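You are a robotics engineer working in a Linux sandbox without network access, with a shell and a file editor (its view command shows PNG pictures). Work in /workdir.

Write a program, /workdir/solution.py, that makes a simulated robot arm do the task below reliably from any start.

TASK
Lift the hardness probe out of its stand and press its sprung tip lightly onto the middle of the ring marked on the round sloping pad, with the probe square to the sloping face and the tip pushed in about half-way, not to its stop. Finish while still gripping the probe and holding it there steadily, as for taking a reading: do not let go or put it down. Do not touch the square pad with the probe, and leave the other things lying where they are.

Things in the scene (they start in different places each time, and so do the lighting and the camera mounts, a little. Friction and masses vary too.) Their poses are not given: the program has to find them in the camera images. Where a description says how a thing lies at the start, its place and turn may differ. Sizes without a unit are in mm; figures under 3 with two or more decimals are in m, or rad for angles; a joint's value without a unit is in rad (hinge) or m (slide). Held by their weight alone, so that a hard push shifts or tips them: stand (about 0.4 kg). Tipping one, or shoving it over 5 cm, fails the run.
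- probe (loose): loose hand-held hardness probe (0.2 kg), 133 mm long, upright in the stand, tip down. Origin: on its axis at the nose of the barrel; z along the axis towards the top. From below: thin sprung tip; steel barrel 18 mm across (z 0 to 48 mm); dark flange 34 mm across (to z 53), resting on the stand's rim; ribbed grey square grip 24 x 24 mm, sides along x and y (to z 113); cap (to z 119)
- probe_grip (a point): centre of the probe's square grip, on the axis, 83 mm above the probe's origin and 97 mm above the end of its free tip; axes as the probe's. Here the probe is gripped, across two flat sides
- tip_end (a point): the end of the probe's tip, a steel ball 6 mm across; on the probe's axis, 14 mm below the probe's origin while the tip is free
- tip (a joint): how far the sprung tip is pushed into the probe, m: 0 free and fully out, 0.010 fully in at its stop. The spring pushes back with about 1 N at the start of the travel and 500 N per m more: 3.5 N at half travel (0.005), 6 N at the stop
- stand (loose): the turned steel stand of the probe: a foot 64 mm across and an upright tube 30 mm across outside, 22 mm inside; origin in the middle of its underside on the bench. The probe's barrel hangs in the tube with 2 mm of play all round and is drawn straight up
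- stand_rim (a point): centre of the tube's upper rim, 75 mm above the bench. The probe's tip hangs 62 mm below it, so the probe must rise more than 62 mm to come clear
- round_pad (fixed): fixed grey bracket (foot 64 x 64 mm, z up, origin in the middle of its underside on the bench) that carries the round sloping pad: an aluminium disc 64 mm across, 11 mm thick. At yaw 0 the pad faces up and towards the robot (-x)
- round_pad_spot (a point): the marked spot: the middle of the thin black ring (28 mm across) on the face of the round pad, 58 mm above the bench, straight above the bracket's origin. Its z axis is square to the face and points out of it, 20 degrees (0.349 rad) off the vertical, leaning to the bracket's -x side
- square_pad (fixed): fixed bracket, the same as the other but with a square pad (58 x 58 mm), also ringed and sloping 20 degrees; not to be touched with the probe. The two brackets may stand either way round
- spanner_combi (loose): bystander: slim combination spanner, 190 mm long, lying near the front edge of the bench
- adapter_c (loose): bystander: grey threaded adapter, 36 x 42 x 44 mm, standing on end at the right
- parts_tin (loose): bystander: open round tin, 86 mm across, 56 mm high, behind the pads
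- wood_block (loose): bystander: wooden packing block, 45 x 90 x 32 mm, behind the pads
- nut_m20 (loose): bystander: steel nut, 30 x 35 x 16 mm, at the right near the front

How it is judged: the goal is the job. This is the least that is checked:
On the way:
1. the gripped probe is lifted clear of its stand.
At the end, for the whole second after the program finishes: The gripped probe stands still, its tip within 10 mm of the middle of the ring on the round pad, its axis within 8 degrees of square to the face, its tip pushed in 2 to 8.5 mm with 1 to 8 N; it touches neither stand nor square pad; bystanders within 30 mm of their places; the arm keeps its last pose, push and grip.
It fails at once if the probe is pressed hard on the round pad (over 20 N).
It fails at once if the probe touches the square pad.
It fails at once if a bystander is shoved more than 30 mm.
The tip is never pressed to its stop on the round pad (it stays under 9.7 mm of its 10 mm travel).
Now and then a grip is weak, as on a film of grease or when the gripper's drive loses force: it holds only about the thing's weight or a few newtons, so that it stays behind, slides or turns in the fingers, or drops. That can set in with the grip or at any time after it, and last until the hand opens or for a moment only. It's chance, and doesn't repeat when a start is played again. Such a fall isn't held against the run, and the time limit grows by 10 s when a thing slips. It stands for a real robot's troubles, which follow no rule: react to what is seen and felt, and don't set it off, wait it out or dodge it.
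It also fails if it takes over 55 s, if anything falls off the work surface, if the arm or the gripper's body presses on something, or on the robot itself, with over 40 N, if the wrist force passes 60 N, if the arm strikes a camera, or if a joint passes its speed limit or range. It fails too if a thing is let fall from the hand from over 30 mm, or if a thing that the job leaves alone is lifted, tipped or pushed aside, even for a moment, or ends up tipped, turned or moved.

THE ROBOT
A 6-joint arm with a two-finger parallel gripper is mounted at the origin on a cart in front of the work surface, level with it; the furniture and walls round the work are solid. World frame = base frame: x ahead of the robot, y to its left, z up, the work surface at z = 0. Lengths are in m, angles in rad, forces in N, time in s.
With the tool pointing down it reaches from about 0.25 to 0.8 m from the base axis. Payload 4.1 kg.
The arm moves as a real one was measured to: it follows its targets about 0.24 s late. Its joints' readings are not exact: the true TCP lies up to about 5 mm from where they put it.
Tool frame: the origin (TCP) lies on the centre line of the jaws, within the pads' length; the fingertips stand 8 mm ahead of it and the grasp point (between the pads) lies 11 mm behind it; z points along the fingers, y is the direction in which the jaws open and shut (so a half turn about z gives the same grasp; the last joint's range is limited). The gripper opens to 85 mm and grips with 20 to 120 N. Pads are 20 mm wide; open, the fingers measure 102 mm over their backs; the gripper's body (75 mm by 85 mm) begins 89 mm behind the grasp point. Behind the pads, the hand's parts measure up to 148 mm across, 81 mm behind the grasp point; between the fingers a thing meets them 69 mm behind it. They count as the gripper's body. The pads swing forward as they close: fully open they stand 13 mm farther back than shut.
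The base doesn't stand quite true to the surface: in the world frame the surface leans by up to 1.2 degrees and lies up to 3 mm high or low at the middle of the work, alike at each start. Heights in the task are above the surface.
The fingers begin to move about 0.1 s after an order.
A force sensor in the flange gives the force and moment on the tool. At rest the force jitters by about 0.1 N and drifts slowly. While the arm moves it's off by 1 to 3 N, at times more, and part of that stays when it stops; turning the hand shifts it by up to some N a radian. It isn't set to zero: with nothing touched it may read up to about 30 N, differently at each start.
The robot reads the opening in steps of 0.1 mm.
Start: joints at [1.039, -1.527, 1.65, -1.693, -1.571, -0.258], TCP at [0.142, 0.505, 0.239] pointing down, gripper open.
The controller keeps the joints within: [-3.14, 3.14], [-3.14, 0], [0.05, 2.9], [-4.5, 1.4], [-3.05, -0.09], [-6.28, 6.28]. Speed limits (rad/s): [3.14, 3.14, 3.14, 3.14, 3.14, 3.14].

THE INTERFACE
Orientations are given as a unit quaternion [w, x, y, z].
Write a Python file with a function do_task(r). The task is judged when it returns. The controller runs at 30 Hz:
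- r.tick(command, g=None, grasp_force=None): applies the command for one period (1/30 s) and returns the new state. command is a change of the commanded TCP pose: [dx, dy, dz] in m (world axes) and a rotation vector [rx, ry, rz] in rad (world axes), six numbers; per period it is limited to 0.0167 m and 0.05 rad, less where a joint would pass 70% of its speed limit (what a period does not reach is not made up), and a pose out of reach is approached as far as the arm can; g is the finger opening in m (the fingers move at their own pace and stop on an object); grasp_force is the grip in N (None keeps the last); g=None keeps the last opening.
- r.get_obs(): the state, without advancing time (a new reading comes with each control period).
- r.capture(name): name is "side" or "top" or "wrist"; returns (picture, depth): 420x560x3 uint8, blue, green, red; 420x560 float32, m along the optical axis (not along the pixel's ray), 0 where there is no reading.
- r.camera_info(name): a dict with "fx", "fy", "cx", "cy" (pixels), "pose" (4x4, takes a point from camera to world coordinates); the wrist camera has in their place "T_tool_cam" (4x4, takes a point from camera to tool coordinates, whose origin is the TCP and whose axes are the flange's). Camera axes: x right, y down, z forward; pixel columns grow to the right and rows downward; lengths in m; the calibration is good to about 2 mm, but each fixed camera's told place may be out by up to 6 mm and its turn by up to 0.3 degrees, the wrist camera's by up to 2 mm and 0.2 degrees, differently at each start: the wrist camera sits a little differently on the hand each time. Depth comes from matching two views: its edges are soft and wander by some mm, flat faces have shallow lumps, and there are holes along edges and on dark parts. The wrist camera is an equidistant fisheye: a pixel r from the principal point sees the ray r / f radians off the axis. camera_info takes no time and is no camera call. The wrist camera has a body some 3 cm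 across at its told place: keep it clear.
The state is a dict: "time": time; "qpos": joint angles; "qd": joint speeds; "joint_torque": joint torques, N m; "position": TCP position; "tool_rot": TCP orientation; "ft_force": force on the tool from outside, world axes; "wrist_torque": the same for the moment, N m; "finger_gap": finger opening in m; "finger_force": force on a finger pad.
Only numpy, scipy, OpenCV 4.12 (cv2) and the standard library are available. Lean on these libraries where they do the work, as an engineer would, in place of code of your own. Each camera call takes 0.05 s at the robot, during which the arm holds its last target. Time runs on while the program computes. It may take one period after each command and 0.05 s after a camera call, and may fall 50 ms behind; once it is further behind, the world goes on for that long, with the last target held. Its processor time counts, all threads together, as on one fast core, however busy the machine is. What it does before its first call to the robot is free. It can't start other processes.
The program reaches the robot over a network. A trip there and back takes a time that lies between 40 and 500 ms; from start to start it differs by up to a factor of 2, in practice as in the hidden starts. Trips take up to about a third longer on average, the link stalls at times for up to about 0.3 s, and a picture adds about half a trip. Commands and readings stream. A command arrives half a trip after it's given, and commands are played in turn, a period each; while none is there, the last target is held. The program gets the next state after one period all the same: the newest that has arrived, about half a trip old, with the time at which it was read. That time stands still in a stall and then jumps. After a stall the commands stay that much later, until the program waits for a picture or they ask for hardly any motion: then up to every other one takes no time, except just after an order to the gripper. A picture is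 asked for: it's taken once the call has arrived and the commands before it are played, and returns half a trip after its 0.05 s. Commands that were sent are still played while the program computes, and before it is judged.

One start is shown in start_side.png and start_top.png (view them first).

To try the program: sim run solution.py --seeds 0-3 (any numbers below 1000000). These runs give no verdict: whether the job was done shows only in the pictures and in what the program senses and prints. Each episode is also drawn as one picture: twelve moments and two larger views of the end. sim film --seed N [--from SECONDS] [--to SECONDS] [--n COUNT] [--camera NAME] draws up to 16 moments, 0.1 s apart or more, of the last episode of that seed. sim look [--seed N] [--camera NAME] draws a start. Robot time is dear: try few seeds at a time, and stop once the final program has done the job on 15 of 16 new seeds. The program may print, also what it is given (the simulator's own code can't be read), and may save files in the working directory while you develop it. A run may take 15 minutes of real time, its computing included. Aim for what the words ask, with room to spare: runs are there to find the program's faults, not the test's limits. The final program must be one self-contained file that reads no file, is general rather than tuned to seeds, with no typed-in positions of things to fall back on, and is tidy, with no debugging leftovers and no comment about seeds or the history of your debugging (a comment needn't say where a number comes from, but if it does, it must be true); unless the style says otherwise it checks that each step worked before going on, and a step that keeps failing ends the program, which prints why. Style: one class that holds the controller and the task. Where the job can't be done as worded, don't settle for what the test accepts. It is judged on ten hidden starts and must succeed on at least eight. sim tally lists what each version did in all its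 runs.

View /workdir/start_side.png

View /workdir/start_top.png

```bash
cd /workdir; ls -la; sim --help; sim run --help; sim look --help; sim film --help; nproc; python3 -c "import cv2,scipy,matplotlib"
```

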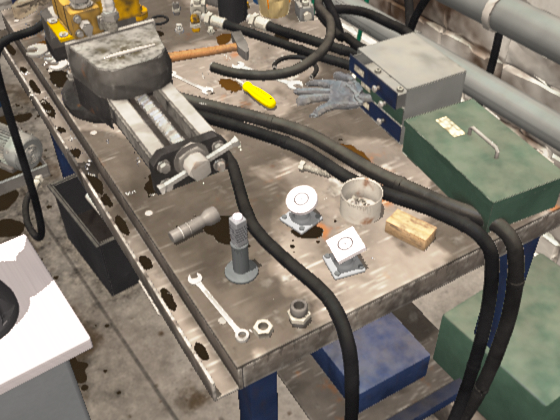

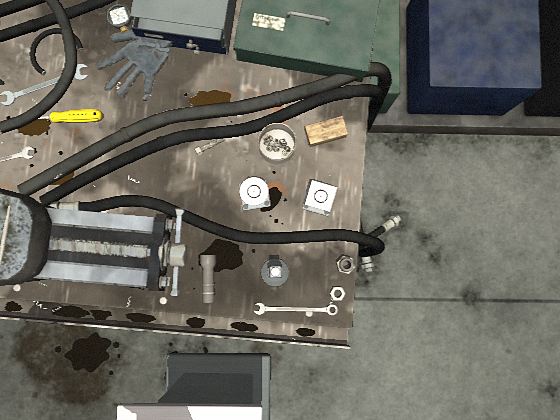

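```text
total 820
drwxr-xr-x  3 agent agent   4096 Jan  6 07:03 .
drwxr-xr-x 23 root  root    4096 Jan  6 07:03 ..
drwxr-xr-x  2 agent agent   4096 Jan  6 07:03 pics
-rw-r--r--  1 agent agent 390868 Jan  1  1970 start_side.png
-rw-r--r--  1 agent agent 433726 Jan  1  1970 start_top.png
usage: sim [-h] {run,look,film,tally} ...

positional arguments:
  {run,look,film,tally}

options:
  -h, --help            show this help message and exit
usage: sim run [-h] [--seeds SEEDS] [--film] program

positional arguments:
  program

options:
  -h, --help     show this help message and exit
  --seeds SEEDS
  --film
usage: sim look [-h] [--seed SEED] [--camera CAMERA]

options:
  -h, --help       show this help message and exit
  --seed SEED
  --camera CAMERA
usage: sim film [-h] [--seed SEED] [--from START] [--to STOP] [--n N]
                [--camera CAMERA]

options:
  -h, --help       show this help message and exit
  --seed SEED
  --from START
  --to STOP
  --n N
  --camera CAMERA
4
Traceback (most recent call last):
  File "<string>", line 1, in <module>
    import cv2,scipy,matplotlib
ModuleNotFoundError: No module named 'matplotlib'
```

```bash
cd /workdir; for s in 1 2 3 4 5 6; do sim look --seed $s --camera top; done; sim look --seed 1 --camera wrist; ls pics
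cat > cap.py <<'E'
import numpy as np, pickle, time
def do_task(r):
    o=r.get_obs(); print(o)
    d={'obs':o}
    for n in ['top','side','wrist']:
        d[n]=(r.capture(n), r.camera_info(n)); print(n,d[n][1], r.get_obs()['time'])
    pickle.dump(d,open('cap_%d.pkl'%int(time.time()*1000),'wb'))
E
sim run cap.py --seeds 0-1; ls
```

```text
picture: /workdir/pics/look_1.png
picture: /workdir/pics/look_2.png
picture: /workdir/pics/look_3.png
picture: /workdir/pics/look_4.png
picture: /workdir/pics/look_5.png
picture: /workdir/pics/look_6.png
picture: /workdir/pics/look_7.png
look_1.png
look_2.png
look_3.png
look_4.png
look_5.png
look_6.png
look_7.png
seed 0: ran (2.33 s)
  peaks (forces smoothed over 0.04 s; joint_speed as a share of its limit): {'wrist_N': 0.02, 'joint_speed': 0.0}
  printed:
    {'time': 0.0, 'qpos': array([ 1.0389  , -1.527096,  1.649604, -1.6932  , -1.5708  , -0.258108]), 'qd': array([ 0.00033531, -0.0002593 , -0.00038306, -0.00099468, -0.00040361,
           -0.00014727]), 'joint_torque': array([-4.97187558e-01, -2.45959178e+01, -2.29704369e+01, -2.53047879e+00,
           -3.27207611e-02,  6.01960670e-03]), 'position': array([0.14195095, 0.5054313 , 0.23915472]), 'tool_rot': array([ 2.15494371e-05,  7.96988265e-01,  6.03994787e-01, -4.75396140e-05]), 'ft_force': array([ 2.71010583,  5.00394177, -8.36853264]), 'wrist_torque': array([ 0.13152358, -0.16352836, -0.05361746]), 'finger_force': 0.0, 'finger_gap': 0.085359}
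    top {'fx': 612.3438790494301, 'fy': 612.3438790494301, 'cx': 283.7430740169599, 'cy': 207.49538466663898, 'pose': array([[ 2.70205335e-03, -9.97728922e-01,  6.73030319e-02,
             4.88785525e-01],
           [-9.99995393e-01, -2.78902740e-03, -1.19834725e-03,
            -1.62739305e-01],
           [ 1.38333571e-03, -6.72994838e-02, -9.97731861e-01,
             1.40057583e+00],
           [ 0.00000000e+00,  0.00000000e+00,  0.00000000e+00,
             1.00000000e+00]])} 0.25
    side {'fx': 704.7619993458218, 'fy': 704.7619993458218, 'cx': 282.5172978985955, 'cy': 217.0724253797619, 'pose': array([[ 0.78975482, -0.4365781 ,  0.43091401, -0.00657401],
           [-0.61258322, -0.52456901,  0.59124374, -0.96730843],
           [-0.03207993, -0.73090828, -0.68172132,  0.98256378],
           [ 0.        ,  0.        ,  0.        ,  1.        ]])} 0.6167
    wrist {'fx': 325.19226210127806, 'fy': 325.19226210127806, 'cx': 277.66798066130366, 'cy': 210.5414619664218, 'T_tool_cam': array([[-1.20363344e-03, -9.73030227e-01, -2.30674510e-01,
             6.87664683e-02],
           [ 9.99999244e-01, -1.22909324e-03, -3.33268646e-05,
            -1.78699342e-02],
           [-2.51092434e-04, -2.30674376e-01,  9.73030970e-01,
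            -1.80855784e-01],
           [ 0.00000000e+00,  0.00000000e+00,  0.00000000e+00,
             1.00000000e+00]])} 0.925
seed 1: ran (2.56 s)
  peaks (forces smoothed over 0.04 s; joint_speed as a share of its limit): {'wrist_N': 0.02, 'joint_speed': 0.0}
  printed:
    {'time': 0.0, 'qpos': array([ 1.0389  , -1.527096,  1.649604, -1.6932  , -1.5708  , -0.258096]), 'qd': array([-0.00023338,  0.00014159, -0.00026177, -0.00068664,  0.00117886,
            0.00057028]), 'joint_torque': array([-4.93947816e-01, -2.46155085e+01, -2.29630427e+01, -2.52826012e+00,
           -1.62117526e-02,  1.39560906e-02]), 'position': array([0.14195095, 0.5054313 , 0.23915472]), 'tool_rot': array([ 2.15497223e-05,  7.96991889e-01,  6.03990005e-01, -4.75394847e-05]), 'ft_force': array([ 0.68856612, -4.91648152, -2.16188064]), 'wrist_torque': array([-0.04156033,  0.02532282, -0.04744574]), 'finger_force': 0.0, 'finger_gap': 0.085359}
    top {'fx': 612.3438790494301, 'fy': 612.3438790494301, 'cx': 283.7430740169599, 'cy': 207.49538466663898, 'pose': array([[-0.01919468, -0.9989026 ,  0.04272186,  0.48848523],
           [-0.99980067,  0.01894206, -0.00631012, -0.17342884],
           [ 0.00549395, -0.04283447, -0.99906708,  1.39609404],
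           [ 0.        ,  0.        ,  0.        ,  1.        ]])} 0.2833
    side {'fx': 704.7619993458218, 'fy': 704.7619993458218, 'cx': 282.5172978985955, 'cy': 217.0724253797619, 'pose': array([[ 0.79846887, -0.43652513,  0.41460014,  0.0114018 ],
           [-0.60166132, -0.55429862,  0.5751145 , -0.96232226],
           [-0.02123965, -0.70865989, -0.70523048,  1.00546402],
           [ 0.        ,  0.        ,  0.        ,  1.        ]])} 0.725
    wrist {'fx': 325.19226210127806, 'fy': 325.19226210127806, 'cx': 277.66798066130366, 'cy': 210.5414619664218, 'T_tool_cam': array([[-1.20363344e-03, -9.73030227e-01, -2.30674510e-01,
             6.87664011e-02],
           [ 9.99999244e-01, -1.22909324e-03, -3.33268646e-05,
            -1.78692710e-02],
           [-2.51092434e-04, -2.30674376e-01,  9.73030970e-01,
            -1.80855763e-01],
           [ 0.00000000e+00,  0.00000000e+00,  0.00000000e+00,
             1.00000000e+00]])} 1.1417
2 run
cap.py
cap_1799219067925.pkl
cap_1799219069207.pkl
pics
start_side.png
start_top.png
```

```bash
cd /workdir; python3 -c "
import cv2,numpy as np
ims=[cv2.imread(f'pics/look_{i}.png') for i in range(1,8)]
print([i.shape for i in ims])
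c=[cv2.resize(i[90:350,160:420],None,fx=2,fy=2,interpolation=cv2.INTER_CUBIC) for i in ims[:6]]
cv2.imwrite('m.png',np.vstack([np.hstack(c[:3]),np.hstack(c[3:])]))
"; ls pics
```

View /workdir/m.png

View /workdir/pics/look_7.png

```text
[(420, 560, 3), (420, 560, 3), (420, 560, 3), (420, 560, 3), (420, 560, 3), (420, 560, 3), (420, 560, 3)]
look_1.png
look_2.png
look_3.png
look_4.png
look_5.png
look_6.png
look_7.png
```

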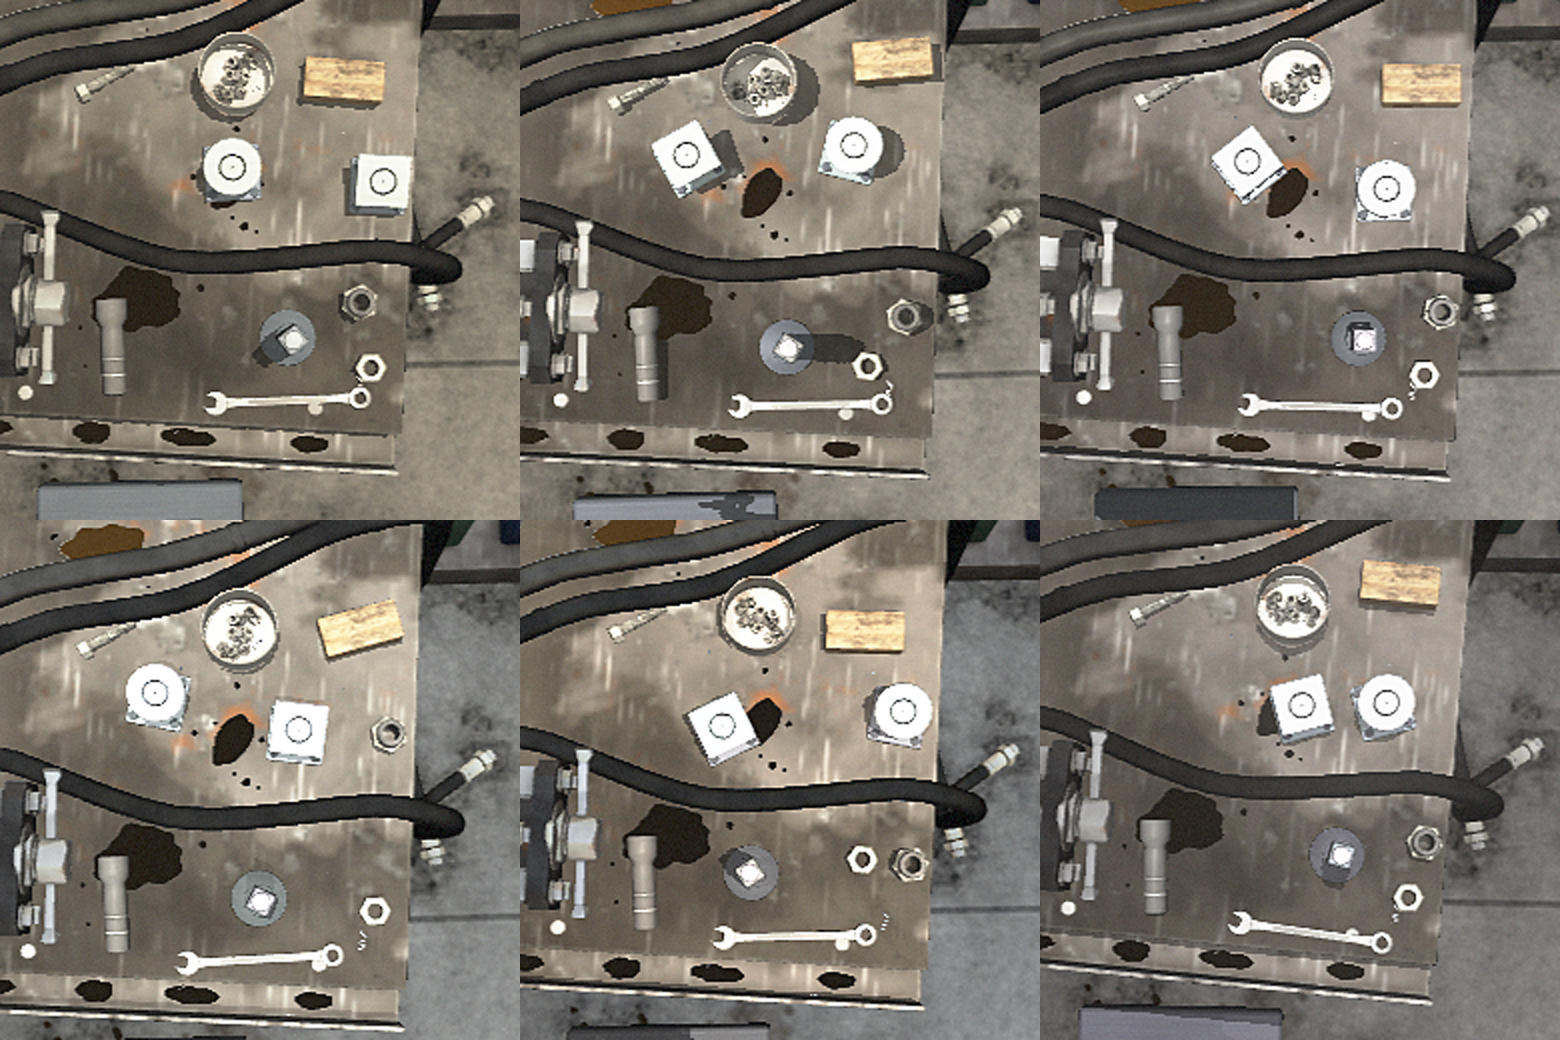

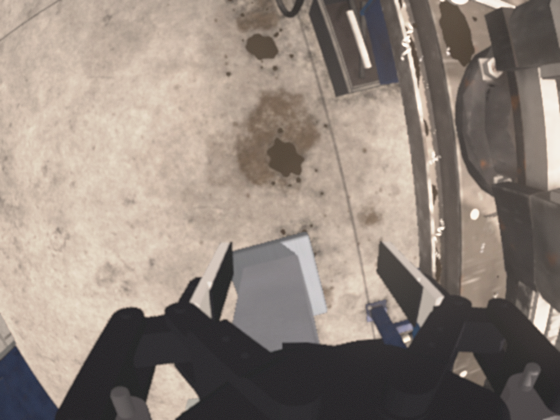

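```bash
cd /workdir; cat > v.py <<'E'
import pickle,glob,cv2,numpy as np
out=[]
for f in sorted(glob.glob('cap_*.pkl')):
    d=pickle.load(open(f,'rb'))
    row=[]
    for n in ['top','side']:
        (im,z),c=d[n]
        v,u=np.mgrid[:420,:560]
        P=np.stack([(u-c['cx'])/c['fx']*z,(v-c['cy'])/c['fy']*z,z],-1)@c['pose'][:3,:3].T+c['pose'][:3,3]
        h=cv2.applyColorMap(np.clip((P[...,2]+.02)/.2*255,0,255).astype(np.uint8),cv2.COLORMAP_TURBO);h[z==0]=0
        if n=='top':
            print(P[272,274],P[190,255],P[196,320]); print(np.round(P[264:281,266:283,2]*1000).astype(int)); print('zmax',[(round(x,2),P[(z>0)&(abs(P[...,0]-x)<.05)&(P[...,1]>-.1)][:,2].max()) for x in np.arange(.2,.8,.1)])
        row.append(cv2.resize(h,None,fx=1.5,fy=1.5,interpolation=cv2.INTER_NEAREST))
    out.append(np.hstack(row))
cv2.imwrite('m.png',np.vstack(out))
E
python3 v.py
```

View /workdir/m.png

```text
[ 0.40231221 -0.15736681  0.00554295] [ 0.58968968 -0.11722044 -0.00369155] [ 0.57304784 -0.26573678 -0.00250892]
[[  -7   -6   -2    4   -8   -3   -3   -4   -4    4   -1   -5   -5    2
     3   -7    0]
 [   3   -1   -2    0   -2   -2    0    1   -4   -1   -1   -2   -3   -1
    -2    3   -3]
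 [   1   -3   -2   -6    1    2   -1   -5   -3   -5    3   -3   -5   -4
    -6   -5   -5]
 [  -2    2   -4   -1    1   -3    2    3   -2   -5   -5   -9   -1   -1
     4    1    0]
 [  -2   -5   -3   -1   -4   -4    2   -5    2   -5    1   -4    0   -8
    -4    0   -2]
 [   6   -1   -1    0    1    1   -1   -3    0   -3    3   -5    1   -1
  1396   -4   -9]
 [  -2    0   -4    0    1   -2    3    5    2   -3   -7   -3   -2    0
    -3   -2   -4]
 [   1   -1   -1    3   -1   -1   -2    1    1   -3   -4   -2 1396   -2
     2    4   -1]
 [   0    0    2   -6    1   10    3    0    6   -1   -1    0   -3   -4
     1   -2   -2]
 [  -1    0    3    4    0   -1    9    2   -2   -6   -1    0    0   -3
     1   -5   -2]
 [   4    2    2    3    0    0    2   -1   -1    3   -2   -3   -3    2
    -2    2   -4]
 [   6    5    1    1   -1    1    2    3   -5    7    5   -4   -2   -3
     1   -3   -3]
 [   0    0    4    8    4    0    2    0   -3    1   -4    5    0   -3
    -1    0   -1]
 [  -3   -1    7    5    5   -2    1    2    4    0    3   -2   -2    3
    -1   -3   -1]
 [  -2    5    4    6    6    4    7    0    8    1    2    0    2    1
    -2    0    0]
 [   5    8    1    1    4   -1    6    6    3   -3    1   -1    6   -3
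    -1    2   -1]
 [   5    4    4    2    4    5    3    0    4    5   -4    2    2    2
    -3   -7   -5]]
zmax [(np.float64(0.2), np.float64(-0.3358276017644033)), (np.float64(0.3), np.float64(0.0005476197657023896)), (np.float64(0.4), np.float64(0.20894563044136594)), (np.float64(0.5), np.float64(0.21137802113100745)), (np.float64(0.6), np.float64(0.20746415218191538)), (np.float64(0.7), np.float64(0.03875248956155386)), (np.float64(0.8), np.float64(0.048816984196767166))]
[ 0.43590207 -0.14258877 -0.00370149] [ 0.62348978 -0.09823196 -0.00144103] [ 6.09978505e-01 -2.47603339e-01 -4.06281306e-04]
[[  -7   -5   -7   -6   -7  -10   -9   -5   -6   -4   -6   -7  -10   -9
   -13   -3  -15]
 [  -9   -5   -5   -8   -3   -6    0   -7  -10  -11  -15   -3   -7  -10
    -7   -4  -16]
 [  -7   -7   -4   -2   -6   -4   -7   -4   -6   -9   -7   -9   -5   -7
    -6   -9   -9]
 [  -6   -7   -5   -8   -6   -7   -6   -9  -10   -5   -9   -8   -6   -6
    -5   -9  -10]
 [  -9   -2   -6   -8   -3  -14   -5  -12  -15   -5   -5  -10   -8  -12
    -8   -4   -7]
 [   0   -1   -7   -8   -7   -8   -5   -8   -6   -4   -5   -8   -9   -8
    -6   -8  -13]
 [  -2    0   -5    0   -8   -9   -7   -7   -5  -11   -7   -7   -5  -10
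   -13  -12   -9]
 [  -6   -2  -12   -6   -6  -11   -4  -12   -5   -4   -9   -3   -1   -5
    -8  -10  -12]
 [  -8   -6   -3   -3   -2   -7    0   -8   -4   -6   -6   -3   -5   -9
    -1   -8   -6]
 [  -8   -2    2  -12   -4   -3   -3   -5   -4   -9    1  -10   -2  -13
    -8   -3   -8]
 [  -1   -3   -2   -1   -4   -6    0   -4  -10   -5   -2   -4   -9   -4
   -10   -7   -3]
 [  -3   -3   -6   -2    0   -1   -3   -5   -4   -3 1401   -7  -12   -2
    -9   -7   -1]
 [  -3   -4   -1   -3   -7   -2   -4   -9   -7   -7  -11    1   -8   -8
    -5   -5   -6]
 [  -2   -5   -5   -3    0   -5   -7   -2   -4   -5   -6   -4   -7   -4
    -2   -2   -9]
 [  -5    2   -5   -2   -2   -3   -1   -8   -6   -4 1401    2   -7   -4
    -7   -2   -2]
 [  -7   -9   -5   -2   -4   -4   -2   -9   -4  -10   -5   -4   -6   -3
    -7    0   -3]
 [  -2   -5    4    3   -1   -4 1401   -5   -3   -6    0   -8    0   -5
    -1   -4    3]]
zmax [(np.float64(0.2), np.float64(-0.42927666040417267)), (np.float64(0.3), np.float64(-0.015288663122019486)), (np.float64(0.4), np.float64(0.20404192910439356)), (np.float64(0.5), np.float64(0.20699498748887923)), (np.float64(0.6), np.float64(0.20444649071020482)), (np.float64(0.7), np.float64(0.06492792742764286)), (np.float64(0.8), np.float64(0.04296802050274007))]
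```

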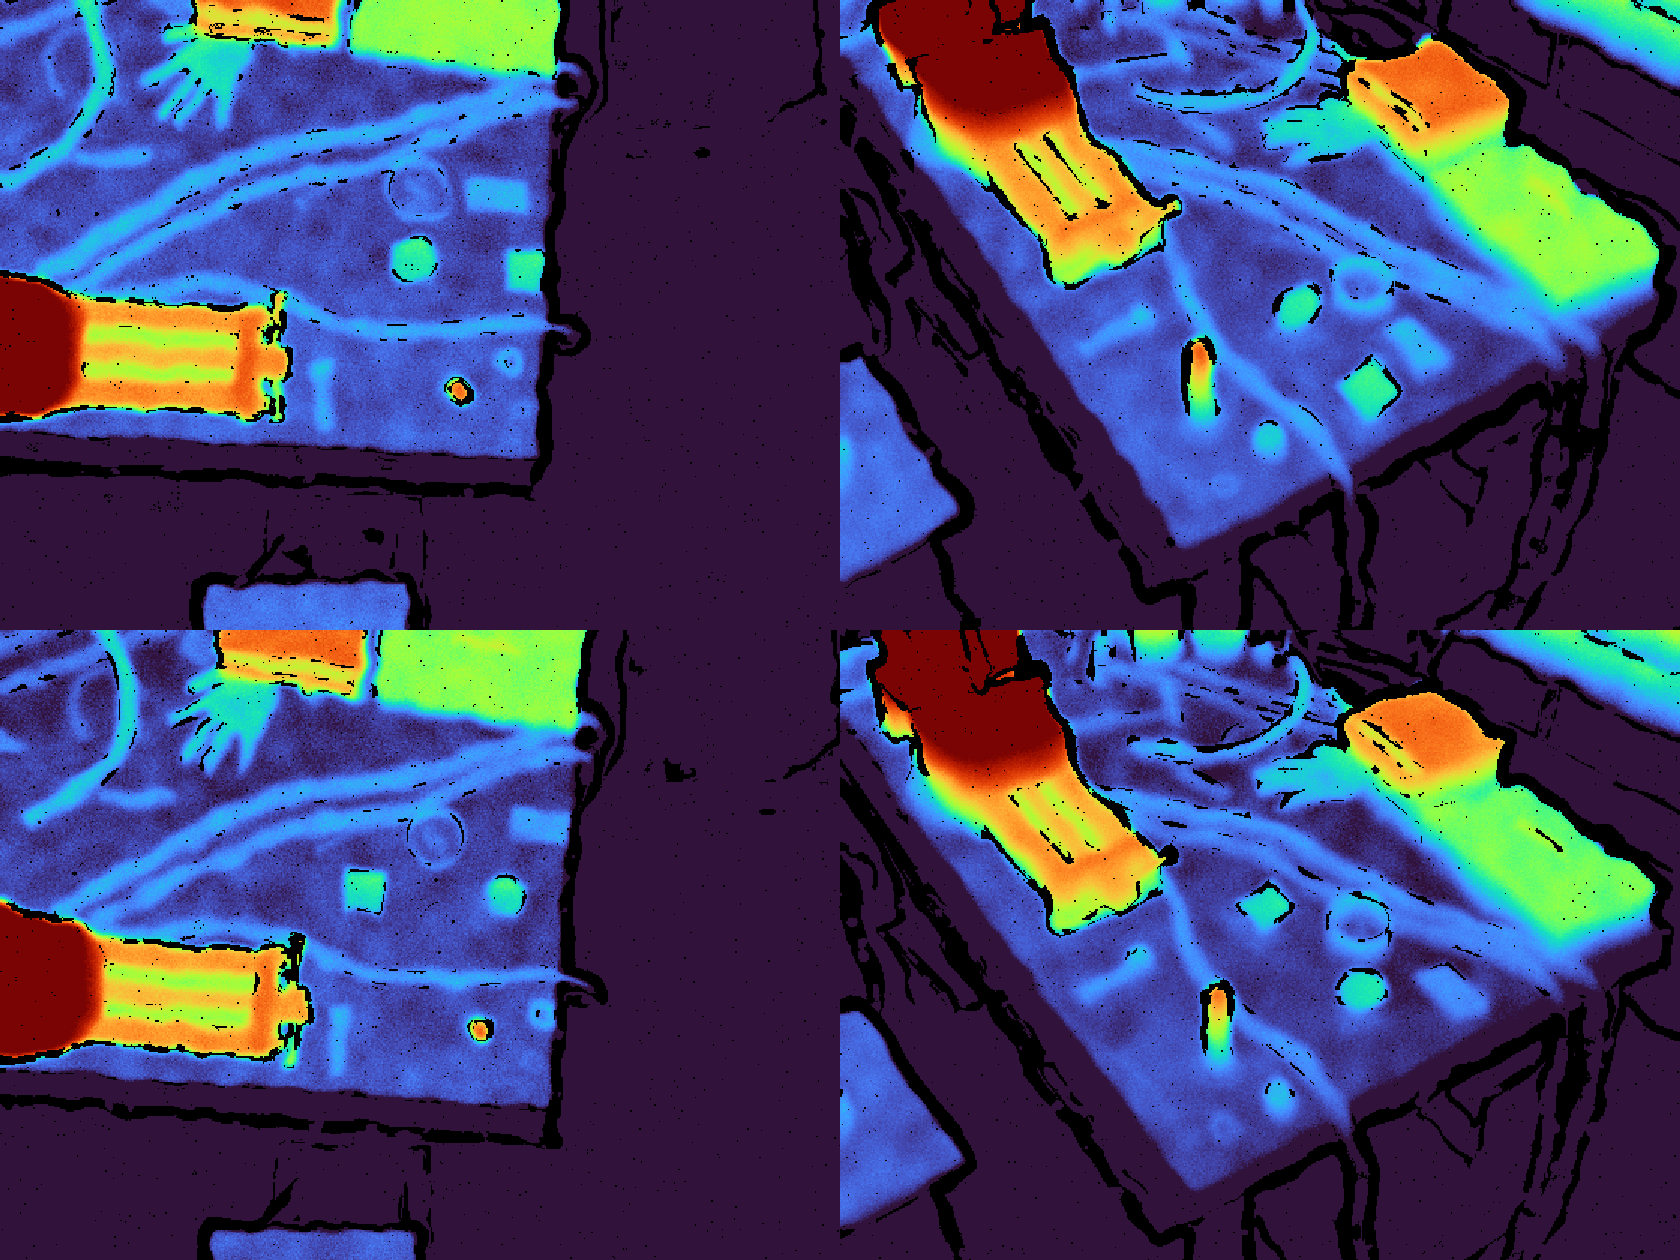

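```bash
cd /workdir; mkdir -p data; mv cap_*.pkl data/; cat > ex1.py <<'E'
import numpy as np, pickle, time, cv2
from scipy.spatial.transform import Rotation as Rot
from scipy import ndimage as ni
def down(a): return Rot.from_euler('z',a)*Rot.from_euler('x',np.pi)
def do_task(r):
    D={'pics':[],'log':[]}
    o=r.get_obs(); S={'p':o['position'].copy(),'R':Rot.from_quat(np.roll(o['tool_rot'],-1))}
    def tick(c,**k):
        o=r.tick(c,**k); S['p']=S['p']+c[:3]; S['R']=Rot.from_rotvec(c[3:])*S['R']; D['log'].append((dict(o),S['p'].copy())); return o
    def hold(t,**k):
        for i in range(int(t*30)): tick(np.zeros(6),**k)
    def move(p,R=None,v=.3):
        R=S['R'] if R is None else R
        d=np.r_[p-S['p'],(R*S['R'].inv()).as_rotvec()]
        n=int(30*max(.5,1.57*np.linalg.norm(d[:3])/v,1.57*np.linalg.norm(d[3:])/1.2))
        for s in np.diff(.5-.5*np.cos(np.linspace(0,np.pi,n+1))): tick(d*s)
    def pic(n,tag):
        x=r.capture(n); o=r.get_obs(); D['pics'].append((tag,n,x,r.camera_info(n),dict(o))); print(tag,o['time'],o['position'],S['p']); return x
    im,z=pic('top','top'); c=r.camera_info('top')
    v,u=np.mgrid[:420,:560]
    P=np.stack([(u-c['cx'])/c['fx']*z,(v-c['cy'])/c['fy']*z,z],-1)@c['pose'][:3,:3].T+c['pose'][:3,3]
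    lab,n=ni.label((z>0)&(P[...,2]>.042))
    pads=[]
    for i in range(1,n+1):
        Q=P[lab==i]
        if len(Q)<40 or len(Q)>1200: continue
        m=Q.mean(0); h=np.percentile(Q[:,2],90); print(len(Q),m,h,im[lab==i].mean())
        if h>.12 and h<.16 and m[1]<-.05 and m[0]<.55: probe=Q[Q[:,2]>.11].mean(0)
        if h<.08 and len(Q)>450 and im[lab==i].mean()>180: pads.append(m)
    print(probe,pads)
    move(S['p']+[0,0,.07])
    mid=np.mean(pads,0)
    move(np.r_[.45,0,.31],down(0),v=.45)
    move(np.r_[mid[:2]-[.03,0],.2],down(0)); hold(.7); pic('wrist','pads')
    for p in pads:
        move(np.r_[p[:2]-[.04,0],.15],down(0)); hold(.7); pic('wrist','pad')
    move(S['p']+[0,0,.06])
    for a in (0,np.pi/2):
        move(np.r_[probe[:2],.2],down(a)); hold(.7); pic('wrist','probe')
    move(np.r_[probe[:2]-[.06,0],.2],down(0)); hold(.7); pic('wrist','probe'); pic('side','side')
    hold(1)
    for k in range(5):
        move(S['p']+[.00034,0,-.00094]*np.array(2)); hold(.6)
    move(S['p']+[0,0,.02],v=.01);hold(1)
    move(S['p']-[0,0,.02],v=.01);hold(1)
    pickle.dump(D,open('data/ex_%d.pkl'%int(time.time()*1000),'wb'))
E
sim run ex1.py --seeds 2-3
```

```text
seed 2: ran (35.38 s, 0.09 s of it while the program computed)
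  peaks (forces smoothed over 0.04 s; joint_speed as a share of its limit): {'wrist_N': 1.07, 'joint_speed': 0.37}
  printed:
    top 0.3 [0.14195095 0.5054313  0.23915472] [0.14195095 0.5054313  0.23915472]
    700 [0.95128653 0.30280422 0.04933685] 0.055488606977114684 79.2852380952381
    50 [0.78091762 0.39430832 0.04448991] 0.04662814530354891 83.12666666666667
    549 [ 0.66504107 -0.27722136  0.05949711] 0.06920855081757118 239.99757134183363
    562 [ 0.66105654 -0.08306267  0.05599624] 0.06715571307943484 237.94306049822063
    100 [ 0.44255337 -0.19064678  0.1215596 ] 0.14966715648185147 212.41333333333333
    [ 0.4408657  -0.19216214  0.13617693] [array([ 0.66504107, -0.27722136,  0.05949711]), array([ 0.66105654, -0.08306267,  0.05599624])]
    pads 5.55 [ 0.63303127 -0.1801316   0.20001055] [ 0.6330488  -0.18014202  0.2       ]
    pad 7.2833 [ 0.62504351 -0.27718384  0.15001554] [ 0.62504107 -0.27722136  0.15      ]
    pad 9.4583 [ 0.62106013 -0.08309061  0.15000666] [ 0.62105654 -0.08306267  0.15      ]
    probe 12.2167 [ 0.44092268 -0.19213155  0.20000915] [ 0.4408657  -0.19216214  0.2       ]
    probe 15.425 [ 0.44086354 -0.19216168  0.20000046] [ 0.4408657  -0.19216214  0.2       ]
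    probe 18.6083 [ 0.38087378 -0.19215727  0.2000018 ] [ 0.3808657  -0.19216214  0.2       ]
    side 18.9667 [ 0.38086307 -0.19216541  0.20000085] [ 0.3808657  -0.19216214  0.2       ]
seed 3: stopped at 3.00 s: the program stopped with an error, or used up its computing time (3.0 s, 0.05 s of it while the program computed)
  peaks (forces smoothed over 0.04 s; joint_speed as a share of its limit): {'wrist_N': 0.79, 'joint_speed': 0.37}
  printed:
    numpy/_core/fromnumeric.py:3860: RuntimeWarning: Mean of empty slice.
      return _methods._mean(a, axis=axis, dtype=dtype,
    numpy/_core/_methods.py:144: RuntimeWarning: invalid value encountered in scalar divide
      ret = ret.dtype.type(ret / rcount)
    Traceback (most recent call last):
      File "/workdir/ex1.py", line 34, in do_task
        move(np.r_[mid[:2]-[.03,0],.2],down(0)); hold(.7); pic('wrist','pads')
                   ~~~^^^^
    IndexError: invalid index to scalar variable.
    top 0.3 [0.14195095 0.5054313  0.23915472] [0.14195095 0.5054313  0.23915472]
    240 [ 0.65197718 -0.1268122   0.04714419] 0.051736140751674584 234.63194444444446
    331 [ 0.61859769 -0.28479851  0.04786807] 0.052625620958212105 237.38569989929508
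    155 [ 0.44557844 -0.25236714  0.0976781 ] 0.13349621585792898 173.55913978494624
    [ 0.44535208 -0.25328822  0.12547058] []
seed 2 drawn, picture: /workdir/pics/film_4_2.png
seed 3 drawn, picture: /workdir/pics/film_4_3.png
2 run
```

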